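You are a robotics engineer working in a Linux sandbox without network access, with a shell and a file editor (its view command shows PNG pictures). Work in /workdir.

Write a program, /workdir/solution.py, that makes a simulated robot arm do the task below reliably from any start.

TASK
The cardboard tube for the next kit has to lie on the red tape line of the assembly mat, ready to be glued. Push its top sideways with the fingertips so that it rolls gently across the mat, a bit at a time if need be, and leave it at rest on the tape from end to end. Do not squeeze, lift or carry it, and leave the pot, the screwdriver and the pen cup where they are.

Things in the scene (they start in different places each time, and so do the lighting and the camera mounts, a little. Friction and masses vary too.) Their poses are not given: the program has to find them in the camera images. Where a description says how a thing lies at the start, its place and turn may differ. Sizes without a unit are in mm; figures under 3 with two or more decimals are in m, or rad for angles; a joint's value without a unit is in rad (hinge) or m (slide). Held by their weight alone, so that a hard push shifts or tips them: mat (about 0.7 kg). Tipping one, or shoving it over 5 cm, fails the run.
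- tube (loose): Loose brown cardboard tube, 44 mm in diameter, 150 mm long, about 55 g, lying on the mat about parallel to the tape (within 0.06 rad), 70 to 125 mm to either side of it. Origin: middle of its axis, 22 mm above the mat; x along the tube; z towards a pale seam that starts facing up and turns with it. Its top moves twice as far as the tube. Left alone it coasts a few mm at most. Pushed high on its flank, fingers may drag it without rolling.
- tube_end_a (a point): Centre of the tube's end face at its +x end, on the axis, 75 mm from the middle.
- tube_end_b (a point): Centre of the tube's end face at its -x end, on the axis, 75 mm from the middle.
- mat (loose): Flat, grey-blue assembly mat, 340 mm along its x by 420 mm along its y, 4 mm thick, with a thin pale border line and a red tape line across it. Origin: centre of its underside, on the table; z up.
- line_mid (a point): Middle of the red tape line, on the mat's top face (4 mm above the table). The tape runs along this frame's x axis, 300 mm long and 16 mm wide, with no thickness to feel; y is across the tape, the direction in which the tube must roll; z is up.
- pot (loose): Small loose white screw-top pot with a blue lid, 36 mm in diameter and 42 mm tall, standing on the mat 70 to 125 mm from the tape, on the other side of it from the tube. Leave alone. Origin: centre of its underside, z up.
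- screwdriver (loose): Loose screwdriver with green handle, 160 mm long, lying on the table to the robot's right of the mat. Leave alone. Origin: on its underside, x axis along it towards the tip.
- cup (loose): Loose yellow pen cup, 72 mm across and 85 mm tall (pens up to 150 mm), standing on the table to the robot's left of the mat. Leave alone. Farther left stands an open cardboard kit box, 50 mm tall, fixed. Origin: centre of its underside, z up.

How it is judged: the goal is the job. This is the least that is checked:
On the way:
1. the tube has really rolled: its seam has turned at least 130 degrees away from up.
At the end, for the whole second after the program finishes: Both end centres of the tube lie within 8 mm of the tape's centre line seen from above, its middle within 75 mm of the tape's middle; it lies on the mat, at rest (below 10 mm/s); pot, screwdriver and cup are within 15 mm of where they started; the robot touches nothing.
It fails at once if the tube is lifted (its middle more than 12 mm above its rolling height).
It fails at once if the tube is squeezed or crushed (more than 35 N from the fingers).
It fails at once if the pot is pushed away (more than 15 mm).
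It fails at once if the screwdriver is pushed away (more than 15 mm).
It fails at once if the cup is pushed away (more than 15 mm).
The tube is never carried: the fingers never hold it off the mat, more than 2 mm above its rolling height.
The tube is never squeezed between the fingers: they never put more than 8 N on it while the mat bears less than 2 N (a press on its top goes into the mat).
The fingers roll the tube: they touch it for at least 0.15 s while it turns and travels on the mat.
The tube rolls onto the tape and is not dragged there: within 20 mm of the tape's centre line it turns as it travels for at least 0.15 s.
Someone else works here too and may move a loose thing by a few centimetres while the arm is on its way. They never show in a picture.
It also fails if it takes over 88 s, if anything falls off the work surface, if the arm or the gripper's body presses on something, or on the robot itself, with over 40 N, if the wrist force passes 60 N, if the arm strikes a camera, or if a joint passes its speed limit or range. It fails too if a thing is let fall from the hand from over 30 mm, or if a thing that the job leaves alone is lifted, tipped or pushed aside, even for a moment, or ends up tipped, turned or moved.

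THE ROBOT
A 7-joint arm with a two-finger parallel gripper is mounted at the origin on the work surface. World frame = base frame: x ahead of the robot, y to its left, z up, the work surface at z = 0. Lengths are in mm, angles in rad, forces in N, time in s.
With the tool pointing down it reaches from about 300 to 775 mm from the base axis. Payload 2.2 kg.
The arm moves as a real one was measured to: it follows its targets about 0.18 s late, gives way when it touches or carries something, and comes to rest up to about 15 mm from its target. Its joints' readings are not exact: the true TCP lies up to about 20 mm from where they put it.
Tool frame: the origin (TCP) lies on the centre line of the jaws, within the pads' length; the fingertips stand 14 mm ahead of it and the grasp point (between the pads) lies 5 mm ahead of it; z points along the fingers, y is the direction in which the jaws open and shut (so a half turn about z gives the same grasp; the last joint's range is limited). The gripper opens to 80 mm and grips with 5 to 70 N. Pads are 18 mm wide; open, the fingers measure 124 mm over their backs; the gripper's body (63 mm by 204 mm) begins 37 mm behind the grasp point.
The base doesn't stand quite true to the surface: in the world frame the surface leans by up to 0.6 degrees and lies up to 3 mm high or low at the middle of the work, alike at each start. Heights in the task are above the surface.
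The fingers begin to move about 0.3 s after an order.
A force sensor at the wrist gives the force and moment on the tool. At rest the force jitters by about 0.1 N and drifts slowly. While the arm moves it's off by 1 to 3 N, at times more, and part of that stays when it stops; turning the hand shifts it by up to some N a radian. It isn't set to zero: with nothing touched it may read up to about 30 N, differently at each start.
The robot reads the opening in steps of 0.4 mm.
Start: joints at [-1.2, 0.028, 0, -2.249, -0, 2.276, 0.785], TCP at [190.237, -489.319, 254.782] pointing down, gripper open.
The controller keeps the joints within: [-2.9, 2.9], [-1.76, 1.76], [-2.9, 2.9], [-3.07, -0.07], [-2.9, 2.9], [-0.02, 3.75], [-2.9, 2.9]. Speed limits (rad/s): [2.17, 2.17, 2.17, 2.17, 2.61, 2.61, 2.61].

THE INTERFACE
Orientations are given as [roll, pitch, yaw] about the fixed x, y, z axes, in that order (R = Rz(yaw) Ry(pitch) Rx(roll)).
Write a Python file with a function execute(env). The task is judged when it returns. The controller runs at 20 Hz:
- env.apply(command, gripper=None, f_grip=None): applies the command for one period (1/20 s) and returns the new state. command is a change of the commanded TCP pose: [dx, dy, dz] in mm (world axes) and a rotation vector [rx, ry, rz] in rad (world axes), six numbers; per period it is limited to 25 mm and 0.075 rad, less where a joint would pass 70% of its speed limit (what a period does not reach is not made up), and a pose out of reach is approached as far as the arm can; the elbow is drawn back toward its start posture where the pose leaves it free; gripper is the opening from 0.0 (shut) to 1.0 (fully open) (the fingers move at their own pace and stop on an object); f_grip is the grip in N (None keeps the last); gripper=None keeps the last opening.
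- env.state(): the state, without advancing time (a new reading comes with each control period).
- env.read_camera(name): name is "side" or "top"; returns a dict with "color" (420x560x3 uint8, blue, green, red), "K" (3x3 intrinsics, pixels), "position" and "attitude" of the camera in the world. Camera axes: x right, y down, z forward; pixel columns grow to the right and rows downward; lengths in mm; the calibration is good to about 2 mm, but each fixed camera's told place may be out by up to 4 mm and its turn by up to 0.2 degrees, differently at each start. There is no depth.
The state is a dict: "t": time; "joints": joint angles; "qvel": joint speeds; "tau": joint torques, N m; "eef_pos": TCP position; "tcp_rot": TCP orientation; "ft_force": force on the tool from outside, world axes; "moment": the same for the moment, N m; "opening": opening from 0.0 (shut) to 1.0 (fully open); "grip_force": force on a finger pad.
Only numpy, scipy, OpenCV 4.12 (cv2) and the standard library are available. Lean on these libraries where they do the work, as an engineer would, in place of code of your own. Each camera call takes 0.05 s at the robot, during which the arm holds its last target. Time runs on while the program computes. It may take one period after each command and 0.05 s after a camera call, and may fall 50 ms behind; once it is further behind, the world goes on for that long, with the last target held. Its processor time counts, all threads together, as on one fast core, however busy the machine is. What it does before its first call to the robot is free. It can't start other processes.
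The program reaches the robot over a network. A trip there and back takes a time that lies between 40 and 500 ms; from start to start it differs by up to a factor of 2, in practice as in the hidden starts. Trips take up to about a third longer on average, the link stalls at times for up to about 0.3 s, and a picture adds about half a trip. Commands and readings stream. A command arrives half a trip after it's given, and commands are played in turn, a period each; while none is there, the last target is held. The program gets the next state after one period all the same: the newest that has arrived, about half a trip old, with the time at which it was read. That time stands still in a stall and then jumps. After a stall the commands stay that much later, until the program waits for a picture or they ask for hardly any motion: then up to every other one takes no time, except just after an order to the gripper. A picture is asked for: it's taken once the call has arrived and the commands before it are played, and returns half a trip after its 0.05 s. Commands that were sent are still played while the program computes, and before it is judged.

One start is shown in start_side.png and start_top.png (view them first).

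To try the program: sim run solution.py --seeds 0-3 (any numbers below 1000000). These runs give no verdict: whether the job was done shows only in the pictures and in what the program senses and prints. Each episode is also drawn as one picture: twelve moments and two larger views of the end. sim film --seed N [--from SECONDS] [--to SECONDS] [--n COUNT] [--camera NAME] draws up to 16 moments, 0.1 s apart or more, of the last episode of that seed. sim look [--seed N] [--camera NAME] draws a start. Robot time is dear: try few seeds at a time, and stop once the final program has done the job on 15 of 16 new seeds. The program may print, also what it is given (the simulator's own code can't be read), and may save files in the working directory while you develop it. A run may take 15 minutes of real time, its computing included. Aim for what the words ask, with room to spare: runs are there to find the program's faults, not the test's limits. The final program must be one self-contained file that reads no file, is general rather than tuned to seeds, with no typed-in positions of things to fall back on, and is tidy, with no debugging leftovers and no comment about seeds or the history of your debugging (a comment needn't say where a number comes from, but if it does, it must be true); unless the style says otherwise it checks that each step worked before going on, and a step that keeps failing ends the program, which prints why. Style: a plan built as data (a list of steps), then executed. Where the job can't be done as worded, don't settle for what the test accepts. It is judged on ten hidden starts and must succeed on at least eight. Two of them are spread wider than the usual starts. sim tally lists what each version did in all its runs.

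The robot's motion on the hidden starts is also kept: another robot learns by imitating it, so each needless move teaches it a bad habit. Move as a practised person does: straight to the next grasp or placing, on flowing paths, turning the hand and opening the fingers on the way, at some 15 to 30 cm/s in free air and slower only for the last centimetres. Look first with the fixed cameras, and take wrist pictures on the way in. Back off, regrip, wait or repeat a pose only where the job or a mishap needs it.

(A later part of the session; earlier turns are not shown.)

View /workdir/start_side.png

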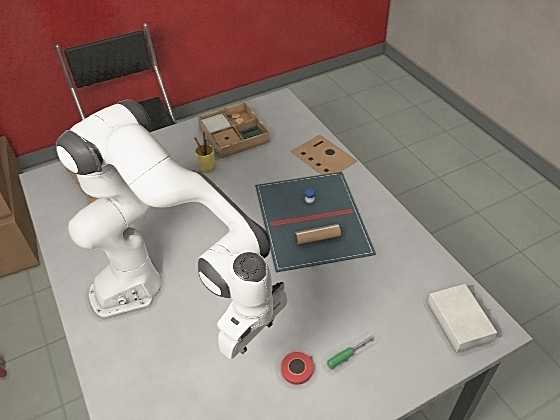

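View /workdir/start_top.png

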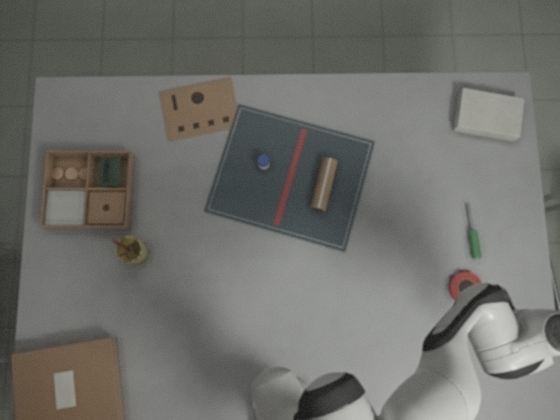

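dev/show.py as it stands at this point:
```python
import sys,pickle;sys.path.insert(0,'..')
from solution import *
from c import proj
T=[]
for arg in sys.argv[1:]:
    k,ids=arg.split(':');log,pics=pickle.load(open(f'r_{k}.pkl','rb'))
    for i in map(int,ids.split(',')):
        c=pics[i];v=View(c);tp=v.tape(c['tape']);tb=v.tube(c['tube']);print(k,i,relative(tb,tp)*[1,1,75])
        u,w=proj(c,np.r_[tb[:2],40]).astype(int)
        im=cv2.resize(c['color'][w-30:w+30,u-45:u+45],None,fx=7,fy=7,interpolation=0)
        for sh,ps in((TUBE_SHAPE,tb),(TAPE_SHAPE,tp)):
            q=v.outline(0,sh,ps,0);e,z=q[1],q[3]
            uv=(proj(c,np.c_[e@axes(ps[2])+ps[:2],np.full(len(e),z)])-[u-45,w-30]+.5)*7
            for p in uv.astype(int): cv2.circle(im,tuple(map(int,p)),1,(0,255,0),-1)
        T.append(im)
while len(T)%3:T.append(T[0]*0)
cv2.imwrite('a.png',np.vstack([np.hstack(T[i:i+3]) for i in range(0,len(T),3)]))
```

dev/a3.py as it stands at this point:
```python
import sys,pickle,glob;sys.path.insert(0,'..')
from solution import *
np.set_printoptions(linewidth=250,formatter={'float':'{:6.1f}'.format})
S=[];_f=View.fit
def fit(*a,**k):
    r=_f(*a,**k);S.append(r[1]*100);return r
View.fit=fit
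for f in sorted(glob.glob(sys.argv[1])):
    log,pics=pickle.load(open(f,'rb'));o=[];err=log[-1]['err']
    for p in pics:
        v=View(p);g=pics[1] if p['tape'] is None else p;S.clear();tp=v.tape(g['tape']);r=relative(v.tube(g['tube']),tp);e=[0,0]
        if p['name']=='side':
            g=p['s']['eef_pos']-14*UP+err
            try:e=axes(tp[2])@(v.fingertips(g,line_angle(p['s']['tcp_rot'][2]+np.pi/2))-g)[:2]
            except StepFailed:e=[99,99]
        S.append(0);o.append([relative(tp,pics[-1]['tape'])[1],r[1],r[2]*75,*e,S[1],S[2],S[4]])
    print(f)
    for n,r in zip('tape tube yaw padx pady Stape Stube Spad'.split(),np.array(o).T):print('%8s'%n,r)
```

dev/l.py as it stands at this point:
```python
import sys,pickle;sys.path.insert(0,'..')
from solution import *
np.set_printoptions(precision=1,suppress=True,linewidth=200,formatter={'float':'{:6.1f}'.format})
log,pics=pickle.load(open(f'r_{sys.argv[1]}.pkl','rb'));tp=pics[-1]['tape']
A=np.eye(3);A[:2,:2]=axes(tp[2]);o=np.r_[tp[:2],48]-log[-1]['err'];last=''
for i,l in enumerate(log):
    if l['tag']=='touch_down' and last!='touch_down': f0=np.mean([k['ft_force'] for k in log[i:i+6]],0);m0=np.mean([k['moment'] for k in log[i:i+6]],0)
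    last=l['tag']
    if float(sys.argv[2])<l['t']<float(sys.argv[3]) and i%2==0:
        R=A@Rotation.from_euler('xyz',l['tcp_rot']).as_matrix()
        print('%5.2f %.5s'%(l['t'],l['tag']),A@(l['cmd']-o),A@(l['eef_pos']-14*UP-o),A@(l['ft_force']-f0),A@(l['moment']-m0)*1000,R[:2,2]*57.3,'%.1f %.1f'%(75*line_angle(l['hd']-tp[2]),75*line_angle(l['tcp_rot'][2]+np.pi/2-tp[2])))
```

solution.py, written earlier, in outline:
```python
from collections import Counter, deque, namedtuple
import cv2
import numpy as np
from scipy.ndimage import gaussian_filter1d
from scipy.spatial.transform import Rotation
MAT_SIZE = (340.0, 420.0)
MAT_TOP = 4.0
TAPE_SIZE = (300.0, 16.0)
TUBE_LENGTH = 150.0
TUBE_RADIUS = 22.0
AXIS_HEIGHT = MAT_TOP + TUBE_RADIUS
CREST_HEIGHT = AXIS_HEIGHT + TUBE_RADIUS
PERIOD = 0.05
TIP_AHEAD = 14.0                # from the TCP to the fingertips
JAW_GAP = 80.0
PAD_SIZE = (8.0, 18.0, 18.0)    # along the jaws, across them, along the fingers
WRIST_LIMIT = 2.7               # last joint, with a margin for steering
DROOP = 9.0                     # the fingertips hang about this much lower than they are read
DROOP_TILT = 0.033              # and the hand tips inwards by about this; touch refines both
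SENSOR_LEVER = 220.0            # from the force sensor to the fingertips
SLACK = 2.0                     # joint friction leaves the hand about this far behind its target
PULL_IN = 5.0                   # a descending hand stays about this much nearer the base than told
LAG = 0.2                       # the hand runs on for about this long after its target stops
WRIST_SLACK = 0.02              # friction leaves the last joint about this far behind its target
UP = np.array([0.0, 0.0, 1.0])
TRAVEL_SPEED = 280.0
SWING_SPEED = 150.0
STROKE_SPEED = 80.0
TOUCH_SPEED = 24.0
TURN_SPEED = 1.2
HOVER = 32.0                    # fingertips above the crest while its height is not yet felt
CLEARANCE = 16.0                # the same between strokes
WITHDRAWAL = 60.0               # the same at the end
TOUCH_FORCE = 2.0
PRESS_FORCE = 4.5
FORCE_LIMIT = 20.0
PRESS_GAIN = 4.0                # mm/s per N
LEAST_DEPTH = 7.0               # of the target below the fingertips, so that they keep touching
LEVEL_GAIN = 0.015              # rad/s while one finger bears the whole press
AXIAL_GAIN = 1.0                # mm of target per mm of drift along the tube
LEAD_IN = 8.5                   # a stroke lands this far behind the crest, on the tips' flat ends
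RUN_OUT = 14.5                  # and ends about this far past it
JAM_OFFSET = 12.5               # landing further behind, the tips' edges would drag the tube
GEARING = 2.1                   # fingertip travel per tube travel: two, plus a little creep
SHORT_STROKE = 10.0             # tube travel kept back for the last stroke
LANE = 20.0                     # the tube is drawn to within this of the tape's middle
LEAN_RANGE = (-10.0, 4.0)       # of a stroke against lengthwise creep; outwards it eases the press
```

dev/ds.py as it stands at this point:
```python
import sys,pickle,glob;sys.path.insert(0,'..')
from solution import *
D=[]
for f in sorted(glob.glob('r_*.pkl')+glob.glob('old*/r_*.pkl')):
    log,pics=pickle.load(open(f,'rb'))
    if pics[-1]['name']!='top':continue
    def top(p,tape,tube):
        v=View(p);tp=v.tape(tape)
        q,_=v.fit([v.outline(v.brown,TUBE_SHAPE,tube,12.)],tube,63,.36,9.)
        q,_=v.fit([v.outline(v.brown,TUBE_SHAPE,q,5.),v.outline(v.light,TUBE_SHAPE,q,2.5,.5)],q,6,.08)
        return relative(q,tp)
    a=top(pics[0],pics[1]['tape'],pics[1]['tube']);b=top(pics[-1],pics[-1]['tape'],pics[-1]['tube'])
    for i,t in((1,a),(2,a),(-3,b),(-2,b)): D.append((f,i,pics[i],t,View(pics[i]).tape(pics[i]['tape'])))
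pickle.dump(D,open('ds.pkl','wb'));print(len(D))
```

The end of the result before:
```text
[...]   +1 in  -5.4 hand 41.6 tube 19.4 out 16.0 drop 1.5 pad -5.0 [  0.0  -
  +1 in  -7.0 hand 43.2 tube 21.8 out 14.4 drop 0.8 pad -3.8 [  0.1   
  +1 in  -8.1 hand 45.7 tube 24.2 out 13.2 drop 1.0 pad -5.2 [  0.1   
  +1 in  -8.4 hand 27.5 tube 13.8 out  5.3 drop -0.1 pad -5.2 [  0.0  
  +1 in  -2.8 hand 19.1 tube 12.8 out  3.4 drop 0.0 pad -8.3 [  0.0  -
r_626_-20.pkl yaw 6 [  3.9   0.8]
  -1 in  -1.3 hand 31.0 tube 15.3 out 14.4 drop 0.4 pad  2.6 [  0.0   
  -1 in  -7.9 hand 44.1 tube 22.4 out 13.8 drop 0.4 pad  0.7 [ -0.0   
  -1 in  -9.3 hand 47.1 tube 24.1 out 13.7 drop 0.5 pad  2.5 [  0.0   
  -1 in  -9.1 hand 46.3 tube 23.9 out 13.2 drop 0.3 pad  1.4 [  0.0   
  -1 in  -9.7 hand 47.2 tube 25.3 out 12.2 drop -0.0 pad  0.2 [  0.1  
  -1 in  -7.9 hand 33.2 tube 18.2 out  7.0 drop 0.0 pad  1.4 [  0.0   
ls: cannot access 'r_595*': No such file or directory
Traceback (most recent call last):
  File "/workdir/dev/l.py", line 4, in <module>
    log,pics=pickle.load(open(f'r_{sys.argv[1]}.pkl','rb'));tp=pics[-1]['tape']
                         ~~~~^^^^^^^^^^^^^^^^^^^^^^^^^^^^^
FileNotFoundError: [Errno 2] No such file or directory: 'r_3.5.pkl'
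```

```bash
cd /workdir/dev; sed -i 's/w-30:w+30/w-40:w+40/;s/u-45,w-30/u-45,w-40/' show.py; python3 show.py 626_-20:-3,-2,-1 594_61:-3,-2,-1 559_-64:-3,-2,-1; python3 a3.py 'r_*.pkl' | grep -E 'r_|tape|tube|yaw' | grep -v S; python3 l.py 626_-20 19.4 25.2 | cut -c1-82,108-
```

View /workdir/dev/a.png

```text
626_-20 -3 [10.34673306 13.8819101  -0.682     ]
626_-20 -2 [14.10091932 -3.5964868  -0.522     ]
626_-20 -1 [ 7.00955507 -5.40001189 -3.3727    ]
594_61 -3 [ 1.95917201 13.41384892 -1.872     ]
594_61 -2 [ 2.84534439  1.28351383 -1.689     ]
594_61 -1 [ 3.64520588  0.7363244  -2.96065   ]
559_-64 -3 [18.43190273 14.69500207 -0.901     ]
559_-64 -2 [20.081242   -1.66124321 -0.837     ]
559_-64 -1 [20.04718266 -1.66566791 -2.04645   ]
r_559_-64.pkl
    tape [  10.0   -0.0    0.2    0.1    0.0    0.1    0.2   -0.5    0.0   10.1]
    tube [ 120.2  118.6  119.2  103.4   80.5   59.6   36.6   14.7   -1.7   -1.7]
     yaw [  -2.1   -3.1   -2.3    0.7   -1.7   -1.5   -3.6   -0.9   -0.8   -2.0]
r_584_44.pkl
    tape [  -3.5    0.2   -0.1   -0.1    0.1   -0.0    0.0   -0.4    0.0   -3.4]
    tube [  98.1   99.7   98.3   83.9   67.7   48.3   27.7   11.7    0.4   -1.8]
     yaw [  -0.5    1.2   -0.4   -1.4    0.1   -0.2   -3.3   -0.3   -1.3   -1.8]
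r_594_61.pkl
    tape [   5.4    0.1    0.4    0.0    0.0    0.3    0.4   -0.1    0.0    5.4]
    tube [ 105.2  105.1  104.9   89.2   70.9   50.9   31.5   13.4    1.3    0.7]
     yaw [   0.3   -0.0   -0.9   -1.3   -1.6    0.6   -1.1   -1.9   -1.7   -3.0]
r_596_77.pkl
    tape [   3.9   -0.1    0.0   -0.2   -0.1    0.2    0.2   -0.0    0.0    3.9]
    tube [-106.5 -105.0 -104.0  -84.5  -66.2  -45.1  -21.7   -8.8    3.5    0.7]
     yaw [  -1.6   -2.1   -2.8    1.5   -1.5    1.5    0.3    0.0    1.2    0.1]
r_626_-20.pkl
    tape [  -2.5    0.1    0.2    0.2    0.2    0.3    0.1   -0.3    0.0   -2.8]
    tube [ 120.5  121.7  120.6  106.4   84.3   60.8   38.0   13.9   -3.6   -5.4]
     yaw [   2.1    3.5    1.2   -2.6   -0.1   -2.6   -1.2   -0.7   -0.5   -3.4]
19.48 touch [  17.2   46.7  -10.7] [   9.5   48.5   -0.3] [  -1.4    1.1    2.7] [ 1.6   -0.6] -0.9 0.8
19.58 sweep [  17.0   46.1  -11.3] [   9.6   48.5   -0.5] [  -1.7    1.1    4.0] [ 1.6   -0.6] -0.8 0.8
19.68 sweep [  15.7   42.6  -11.4] [   9.7   48.5   -0.7] [  -2.0    1.2    4.7] [ 1.6   -0.6] -0.5 0.8
19.77 sweep [  13.4   36.1  -11.3] [   9.9   48.5   -0.5] [  -1.8    1.2    3.9] [ 1.6   -0.6] 0.1 0.8
19.88 sweep [  11.0   29.0  -11.4] [   9.8   48.5   -0.6] [  -1.7    1.3    4.3] [ 1.6   -0.6] 0.7 0.8
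19.98 sweep [   8.7   21.9  -11.3] [   9.8   47.5   -0.6] [  -1.7    1.5    5.6] [ 1.6   -0.6] 1.3 0.7
20.07 sweep [   6.4   14.8  -10.8] [   9.9   44.2   -0.4] [  -1.6    1.6    7.5] [ 1.7   -0.6] 1.9 0.3
20.18 sweep [   3.9    7.7   -9.4] [   9.9   38.3    0.1] [  -2.0    1.2    8.2] [ 1.8   -0.6] 2.5 -0.1
20.27 sweep [   2.3    2.5   -7.8] [   9.6   30.4    0.5] [  -1.6    0.6    8.9] [ 1.9   -0.6] 3.0 -0.0
20.38 sweep [   2.1    0.6   -7.3] [   9.0   21.6    0.6] [   1.0   -0.4    6.7] [ 1.9   -0.7] 3.1 0.2
20.48 lift_ [   2.4    0.6   -7.2] [   8.2   13.1    0.7] [   0.9    0.2    5.2] [ 2.0   -0.7] 3.1 0.5
20.57 lift_ [   2.4    0.6   -3.1] [   7.3    6.2    0.7] [   0.6   -0.3    3.2] [ 1.9   -0.7] 3.1 0.9
20.68 lift_ [   2.4    0.6    7.0] [   6.8    2.3    0.7] [   0.8   -0.1    2.4] [ 1.9   -0.7] 3.1 1.1
20.71 lift_ [   2.4    0.6   14.4] [   6.7    1.7    0.7] [   0.1    0.1    1.8] [ 1.9   -0.7] 3.1 1.2
20.88 lift_ [   2.4    0.6   15.7] [   6.8    1.3    1.2] [  -0.8    0.5   -0.6] [ 2.0   -0.7] 3.1 1.4
20.98 lift_ [   2.9    2.0   15.7] [   7.1    1.3    3.1] [  -0.6    0.4   -0.9] [ 2.0   -0.8] 2.9 1.5
21.08 lift_ [   6.0   10.0   15.7] [   7.6    1.2    7.3] [  -0.3   -0.0   -1.1] [ 2.0   -0.8] 1.9 1.5
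21.18 lift_ [  10.2   21.0   15.7] [   8.0    1.3   10.3] [   0.2   -0.5   -0.0] [ 2.1   -0.8] 0.5 1.5
21.27 lift_ [  11.9   25.3   15.7] [   8.4    3.6   11.7] [  -0.1   -0.3   -0.4] [ 2.1   -0.7] -0.0 1.8
21.38 lift_ [  12.0   25.5   15.7] [   9.3   11.2   11.8] [  -0.1   -0.3    0.6] [ 2.0   -0.7] -0.1 1.9
21.48 lift_ [  12.0   25.5   15.7] [  10.2   20.2   11.8] [   0.1    0.1   -0.3] [ 2.0   -0.7] -0.1 1.7
21.78 touch [  12.5   24.8   15.6] [  10.7   25.9   11.7] [   0.0   -0.2    0.2] [ 2.0   -0.6] -0.1 1.6
21.88 touch [  14.9   21.7   12.2] [  10.8   25.9   11.8] [  -0.0   -0.2    0.1] [ 2.0   -0.6] -0.3 1.6
21.98 touch [  15.9   20.5    3.7] [  10.7   25.7   11.8] [   0.0    0.2   -0.3] [ 2.0   -0.7] -0.4 1.5
22.09 touch [  15.9   20.4    1.7] [  10.5   24.5   11.4] [  -0.4    0.0    0.6] [ 2.0   -0.7] -0.4 1.4
22.18 touch [  15.9   20.4   -0.7] [   9.7   23.5    9.5] [  -0.5   -0.2    0.2] [ 1.8   -0.7] -0.4 1.3
22.29 touch [  15.9   20.4   -3.1] [   8.5   22.7    5.6] [  -0.5    0.2   -0.1] [ 1.5   -0.7] -0.4 1.2
22.38 touch [  15.9   20.4   -5.5] [   8.0   22.6    3.0] [  -0.1   -0.7    0.4] [ 1.3   -0.7] -0.4 1.2
22.48 touch [  15.9   20.4   -7.9] [   7.8   22.7    0.4] [  -1.5    0.2    3.5] [ 1.1   -0.7] -0.4 1.2
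22.58 touch [  15.9   20.4  -10.3] [   8.4   22.6    0.4] [  -0.8    0.2    2.8] [ 1.2   -0.7] -0.4 1.2
22.69 sweep [  15.9   20.4   -8.6] [   8.6   22.6    0.2] [  -1.2    0.0    4.1] [ 1.2   -0.7] -0.4 1.2
22.78 sweep [  14.9   18.6   -8.9] [   8.8   22.6    0.2] [  -1.1    0.0    3.3] [ 1.2   -0.7] -0.2 1.2
22.84 sweep [  12.5   13.4   -9.3] [   8.9   22.6    0.3] [  -1.3    0.1    3.4] [ 1.3   -0.7] 0.4 1.2
22.84 sweep [   9.4    6.6   -9.8] [   8.9   22.6    0.3] [  -1.3    0.1    3.4] [ 1.3   -0.7] 1.2 1.2
23.09 sweep [   6.1   -0.3  -10.3] [   9.2   20.8    0.3] [  -0.9    0.3    3.7] [ 1.4   -0.7] 2.0 1.0
23.18 sweep [   3.2   -6.7  -10.7] [   9.3   19.6    0.4] [  -1.3    0.6    3.6] [ 1.4   -0.7] 2.7 0.9
23.28 sweep [   1.6  -10.2  -11.0] [   9.3   16.8    0.5] [  -0.9    0.5    4.3] [ 1.6   -0.7] 3.1 0.5
23.39 sweep [   1.3  -10.7  -11.1] [   9.2   10.8    0.8] [  -1.5   -0.3    5.2] [ 1.7   -0.7] 3.2 0.4
23.49 sweep [   1.6  -10.7  -11.0] [   8.7    3.0    0.9] [  -0.3   -0.8    5.5] [ 1.9   -0.8] 3.2 0.6
23.59 sweep [   2.1  -10.7  -10.8] [   8.1   -4.5    0.9] [   0.5   -0.4    5.1] [ 2.0   -0.8] 3.2 0.9
23.68 sweep [   2.7  -10.7  -10.7] [   7.7   -9.0    0.9] [   0.8   -1.4    5.1] [ 2.1   -0.9] 3.2 1.2
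23.78 withd [   2.9  -10.7  -10.4] [   7.7  -10.6    0.9] [   0.9   -0.5    5.3] [ 2.2   -0.9] 3.2 1.3
23.88 withd [   2.9  -10.7   -5.4] [   7.7  -10.6    0.9] [   0.6   -0.3    5.8] [ 2.2   -0.9] 3.2 1.4
23.98 withd [   2.9  -10.7    7.1] [   7.7  -10.6    0.9] [   0.6   -0.3    5.8] [ 2.2   -0.9] 3.2 1.5
24.09 withd [   2.9  -10.7   21.2] [   7.7  -10.6    0.9] [   0.5   -0.2    5.7] [ 2.2   -0.9] 3.2 1.5
24.18 withd [   2.9  -10.7   35.3] [   7.7  -10.6    0.9] [   0.6   -0.3    5.3] [ 2.2   -0.9] 3.2 1.5
24.29 withd [   2.9  -10.7   49.2] [   8.0  -10.7    1.6] [   0.1    0.3   -0.5] [ 2.3   -0.9] 3.2 1.5
24.39 withd [   2.9  -10.7   58.4] [   9.0  -10.8    5.0] [  -0.3   -0.5   -1.3] [ 2.5   -0.9] 3.2 1.5
24.48 withd [   2.9  -10.7   60.0] [  10.2  -11.1   13.1] [  -0.6   -0.1   -1.1] [ 2.6   -0.9] 3.2 1.5
24.59 withd [   2.9  -10.7   60.0] [  11.7  -11.4   28.0] [  -1.4    1.1   -0.3] [ 2.7   -1.0] 3.2 1.5
24.98 after [   2.9  -10.7   60.2] [  11.3  -11.4   60.2] [  -0.0   -0.4    0.3] [ 2.8   -1.0] 3.2 1.5
25.08 after [   2.9  -10.7   66.4] [   9.7  -11.2   58.7] [  -1.0    0.0   -0.1] [ 2.6   -1.0] 3.2 1.5
25.18 after [   2.9  -10.7   84.1] [   9.1  -11.1   58.1] [  -0.6   -0.3   -0.4] [ 2.5   -1.0] 3.2 1.5
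```

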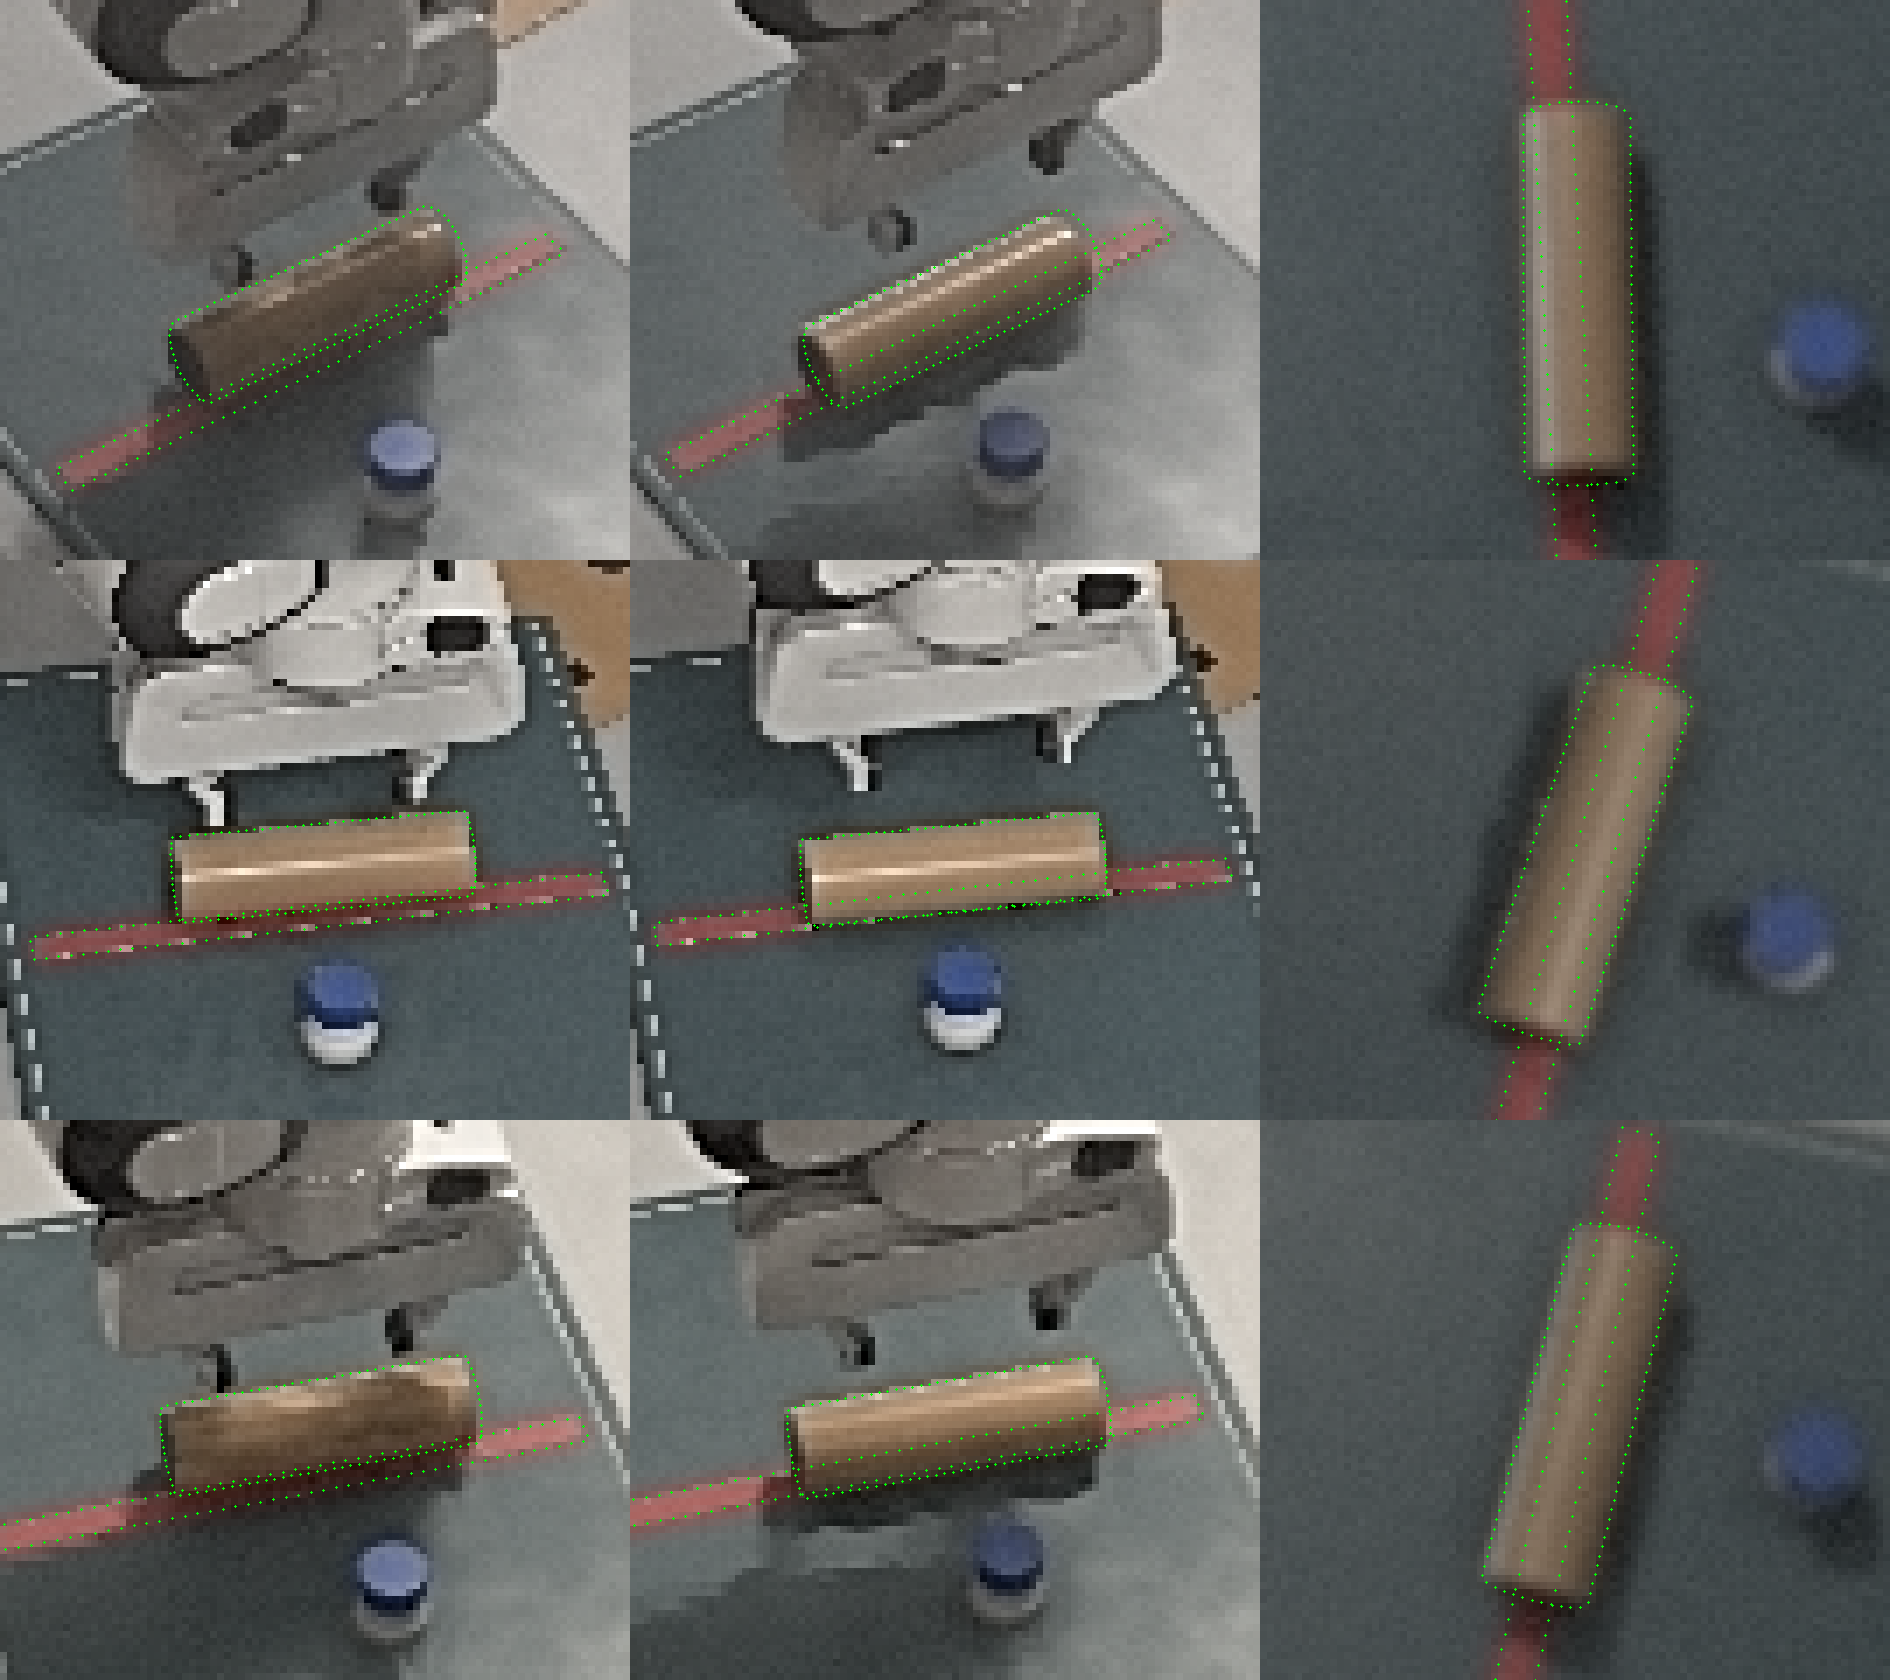

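```bash
cd /workdir/dev; sed -i 's/        return relative(q,tp)/        return (relative(q,tp)+relative(v.tube(q),tp))\/2/' ds.py; python3 ds.py; cat > ev3.py <<'E'
import sys,pickle,glob;sys.path.insert(0,'..')
from solution import *
np.set_printoptions(linewidth=250,formatter={'float':'{:4.1f}'.format})
R={}
for f,i,p,t,tp in sorted(pickle.load(open('ds.pkl','rb')),key=lambda d:d[1]):
    if i not in(1,-2):continue
    v=View(p);g=np.r_[tp[:2]+t[:2]@axes(tp[2]),tp[2]+t[2]];e=v.tube(g)
    if abs(relative(e,g)[:2]).max()>12:print('moved',f,relative(e,g));continue
    d=np.r_[e[:2],26]-v.position;hw=22*np.hypot(d[:2]@axes(e[2])[1],d[2])/abs(d[2]);ys=np.arange(-hw-10,hw+10);yaws=e[2]+np.linspace(-.09,.09,73)
    grey=cv2.GaussianBlur(cv2.cvtColor(p['color'],6).astype(np.float32),(0,0),.7);o={}
    for L in(57,66):
      for cn,ch in(('log',v.light),('lin',grey),('chr',v.brownness)):
        G=np.array([np.gradient(v.rectify(ch,np.r_[e[:2],y],np.linspace(-L,L,45),ys,26),axis=1) for y in yaws])
        for an,q in(('med',np.median(G,1)),('mean',G.mean(1))):
          for mn,m in(('all',abs(ys)<hw+5),('edge',abs(abs(ys)-hw)<5)):
            o[L,cn,an,mn]=(yaws[np.argmax(gaussian_filter1d((q[:,m]**2).sum(1),4))]-g[2])*75
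    o['avg']=(o[66,'lin','mean','all']+o[66,'log','mean','edge'])/2
    for k in o:R.setdefault(k,[]).append(o[k])
    R.setdefault('lateral',[]).append(relative(e,g)[1])
for k,e in R.items():e=np.array(e);print('%30s %4.1f sd %.2f max %.1f'%(k,e.mean(),e.std(),abs(e).max()),e[:25])
E
python3 ev3.py
```

```text
100
     (57, 'log', 'med', 'all')  0.5 sd 0.74 max 2.3 [ 1.1  0.2 -0.3  1.0  1.1  1.3  0.3  0.0 -0.0  0.1  1.3 -0.8  0.9 -0.1  0.6  0.8  2.3  0.8 -0.2  0.9  0.7  0.6  0.8  1.7  1.6]
    (57, 'log', 'med', 'edge')  0.4 sd 1.31 max 4.3 [ 1.3  0.9 -2.2  1.3  0.9  1.5  0.3 -1.3 -0.4  0.3  1.5 -0.6  0.9 -0.1  0.6  0.8  2.3  0.8 -0.2  0.9  0.7  0.8  1.4  1.7  1.7]
    (57, 'log', 'mean', 'all')  0.4 sd 0.59 max 1.6 [-0.8 -0.2 -0.5  0.4  0.9  0.9  0.3 -0.6 -0.0  0.5  1.2 -0.1  0.5  0.7  0.8  0.2  1.3  1.0  0.6  0.6  0.5 -0.9  0.8  0.9  1.6]
   (57, 'log', 'mean', 'edge')  0.4 sd 0.93 max 3.1 [-0.8  0.4 -3.1  0.6  0.9  0.9  0.1  2.1 -0.4  0.7  1.5 -0.1  0.5  0.9  0.8  0.6  1.5  1.0  0.6  0.8  0.7 -0.7  1.2  1.3  1.6]
     (57, 'lin', 'med', 'all')  0.6 sd 0.90 max 2.6 [ 1.7 -1.3 -0.3  0.6  0.9  1.3  0.1 -0.2 -0.2  0.1  1.3 -0.2  0.5  1.2  0.8  0.8  1.9  0.6  0.0  0.8  0.1  0.4  0.0  2.3  1.6]
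    (57, 'lin', 'med', 'edge')  0.7 sd 1.86 max 6.4 [ 1.7  0.2 -0.3  0.4  0.8  1.3  0.1 -1.9 -0.2  0.5  1.3 -0.2  0.5  1.2  0.8  1.2  1.9  0.6  0.2  0.8  0.3  0.6  1.4  2.6  1.9]
    (57, 'lin', 'mean', 'all')  0.3 sd 0.65 max 1.7 [-1.7 -0.8 -0.5  0.4  0.8  1.1  0.1 -0.6 -0.0  0.3  1.0 -0.1  0.1  0.7  0.6  0.0  1.1  0.8  0.6  0.4  0.1 -1.2  0.4  0.8  1.4]
   (57, 'lin', 'mean', 'edge')  0.5 sd 1.55 max 7.4 [-1.7  0.2  0.3  0.4  0.8  0.9  0.1  0.8 -0.2  0.7  1.5 -0.1  0.1  0.9  0.8  0.8  1.3  1.0  0.4  0.6  0.3 -1.2  1.0  1.5  1.4]
     (57, 'chr', 'med', 'all')  0.2 sd 1.12 max 2.7 [-1.3 -2.6 -1.6  1.0  0.8 -0.4  1.4  1.5  0.5  0.1  0.4 -0.2  0.5  2.4  0.0  1.0  1.9 -0.3  0.8  1.9 -0.5  0.4 -0.5  1.3  1.7]
    (57, 'chr', 'med', 'edge')  0.5 sd 1.68 max 7.1 [-1.7  1.9 -1.6  0.8  1.1 -0.2  1.6 -0.2 -0.0 -2.3  0.0  0.1  0.5  4.6  0.2  1.5  1.3  0.4  1.0  1.5  0.5  1.2  0.6  3.2  2.7]
    (57, 'chr', 'mean', 'all')  0.2 sd 0.75 max 2.3 [ 2.0 -2.3 -0.9  0.6  0.8  0.5  0.1 -0.6 -0.0  0.1  1.7 -0.1  0.5  1.6  0.4  0.2  1.1  0.4  0.4  0.4  0.3  0.3  0.4  0.6  1.2]
   (57, 'chr', 'mean', 'edge')  0.5 sd 1.22 max 6.5 [ 0.2  0.5 -1.0  0.0  0.6  0.7  0.3 -0.7  0.2 -0.3  1.9 -0.2  0.3  6.5  0.6  0.6  1.1  1.4  0.8  0.0  0.5  1.0  0.8  1.3  1.4]
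     (66, 'log', 'med', 'all')  0.6 sd 0.69 max 2.1 [ 0.9 -0.0 -0.5  0.2  0.8  0.9  0.1 -0.2  0.7  0.3  1.9 -0.4  0.3  0.5  0.4  0.4  1.5  1.2  0.6  0.8  0.9  0.8  0.8  1.7  1.9]
    (66, 'log', 'med', 'edge')  0.4 sd 0.99 max 3.0 [ 1.1  0.5 -2.0  0.2  0.8  1.1  0.1 -1.1 -0.6  0.1  1.9 -0.6  0.3  0.7  1.0  0.4  1.7  1.4  0.4  0.8  0.9  1.0  1.2  1.7  2.1]
    (66, 'log', 'mean', 'all')  0.5 sd 0.53 max 1.7 [-0.4 -0.0 -0.3  0.6  1.1  0.7  0.3 -0.4  0.2  0.5  1.3 -0.1  0.3  0.5  0.4  0.0  1.3  0.6  0.8  0.6  0.5 -0.7  1.2  0.8  1.6]
   (66, 'log', 'mean', 'edge')  0.4 sd 1.13 max 4.4 [-0.4  0.9 -4.4  0.6  0.9  0.7  0.3  3.9 -0.2  0.5  1.5 -0.1  0.3  0.7  0.6  0.0  1.3  0.6  0.8  0.8  0.5 -0.3  1.5  1.1  1.4]
     (66, 'lin', 'med', 'all')  0.5 sd 0.72 max 1.9 [ 1.5 -1.1 -0.5  1.1  0.8  0.7  0.5  0.0  0.3  0.3  1.7 -0.2  0.3  1.4  0.4  0.4  1.1  1.0  0.2  0.8  0.1  0.3  0.8  1.5  1.7]
    (66, 'lin', 'med', 'edge')  0.7 sd 1.38 max 4.3 [ 1.5  0.2 -1.4  1.3  0.8  0.9  0.5 -1.1 -0.2  0.3  1.5 -0.2  0.3  1.6  1.1  0.6  1.3  1.0  0.0  0.8  0.1  0.4  1.7  2.3  2.1]
    (66, 'lin', 'mean', 'all')  0.4 sd 0.57 max 1.4 [-0.8 -1.0 -0.3  0.8  0.9  0.9  0.3 -0.4  0.2  0.3  1.0 -0.1  0.3  0.5  0.4  0.0  1.3  0.6  0.8  0.4 -0.1 -1.2  0.8  0.8  1.4]
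   (66, 'lin', 'mean', 'edge')  0.7 sd 1.49 max 7.4 [-0.6  1.1  1.6  0.8  0.9  0.9  0.1  2.4 -0.0  0.3  1.5 -0.1  0.3  0.5  0.6  0.2  1.5  0.6  0.6  0.6 -0.1 -1.4  1.5  1.3  1.4]
     (66, 'chr', 'med', 'all')  0.6 sd 1.11 max 3.0 [ 1.3 -2.8 -1.2  1.7  0.6  0.3  1.1  0.8 -0.4  0.5  1.0  2.4  1.1  0.9  0.6  1.5  1.3  1.0  1.1  1.7  0.3 -0.1  0.4  1.7  1.6]
    (66, 'chr', 'med', 'edge')  0.4 sd 1.31 max 4.4 [ 0.2  0.5 -1.4  0.8  0.9  0.2  0.3  0.6  1.3 -1.8  1.3  0.5  0.5  4.4  0.6  1.5  1.3  1.0  1.0  1.1  0.5  0.8  0.4  1.3  2.5]
    (66, 'chr', 'mean', 'all')  0.5 sd 0.73 max 2.3 [ 1.3 -2.3 -0.5  0.6  0.9  0.5  0.1 -0.4  0.3  0.1  1.9  0.5  0.7  1.2  0.4  0.8  1.1  0.6  0.8  0.6  0.7  0.3  0.6  0.9  1.6]
   (66, 'chr', 'mean', 'edge')  0.5 sd 1.19 max 5.4 [ 0.3 -0.0 -0.7  0.0  0.9  0.5 -0.1 -0.2  0.2 -0.3  2.1  0.1  0.1  4.8  0.4  0.4  1.1  1.2  1.0  0.0  0.3  0.3  0.6  0.9  1.7]
                           avg  0.4 sd 0.71 max 2.4 [-0.6 -0.0 -2.4  0.7  0.9  0.8  0.3  1.8 -0.0  0.4  1.3 -0.1  0.3  0.6  0.5  0.0  1.3  0.6  0.8  0.6  0.2 -0.8  1.2  0.9  1.4]
                       lateral  0.4 sd 1.25 max 3.1 [ 1.8  0.5 -2.8  0.3  0.3 -0.3  0.9 -1.9 -0.0  2.8  0.3  0.9 -0.4 -1.7  2.0  0.9  1.7  0.3  0.5  0.2  0.1  2.1  0.4  3.1  2.5]
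```

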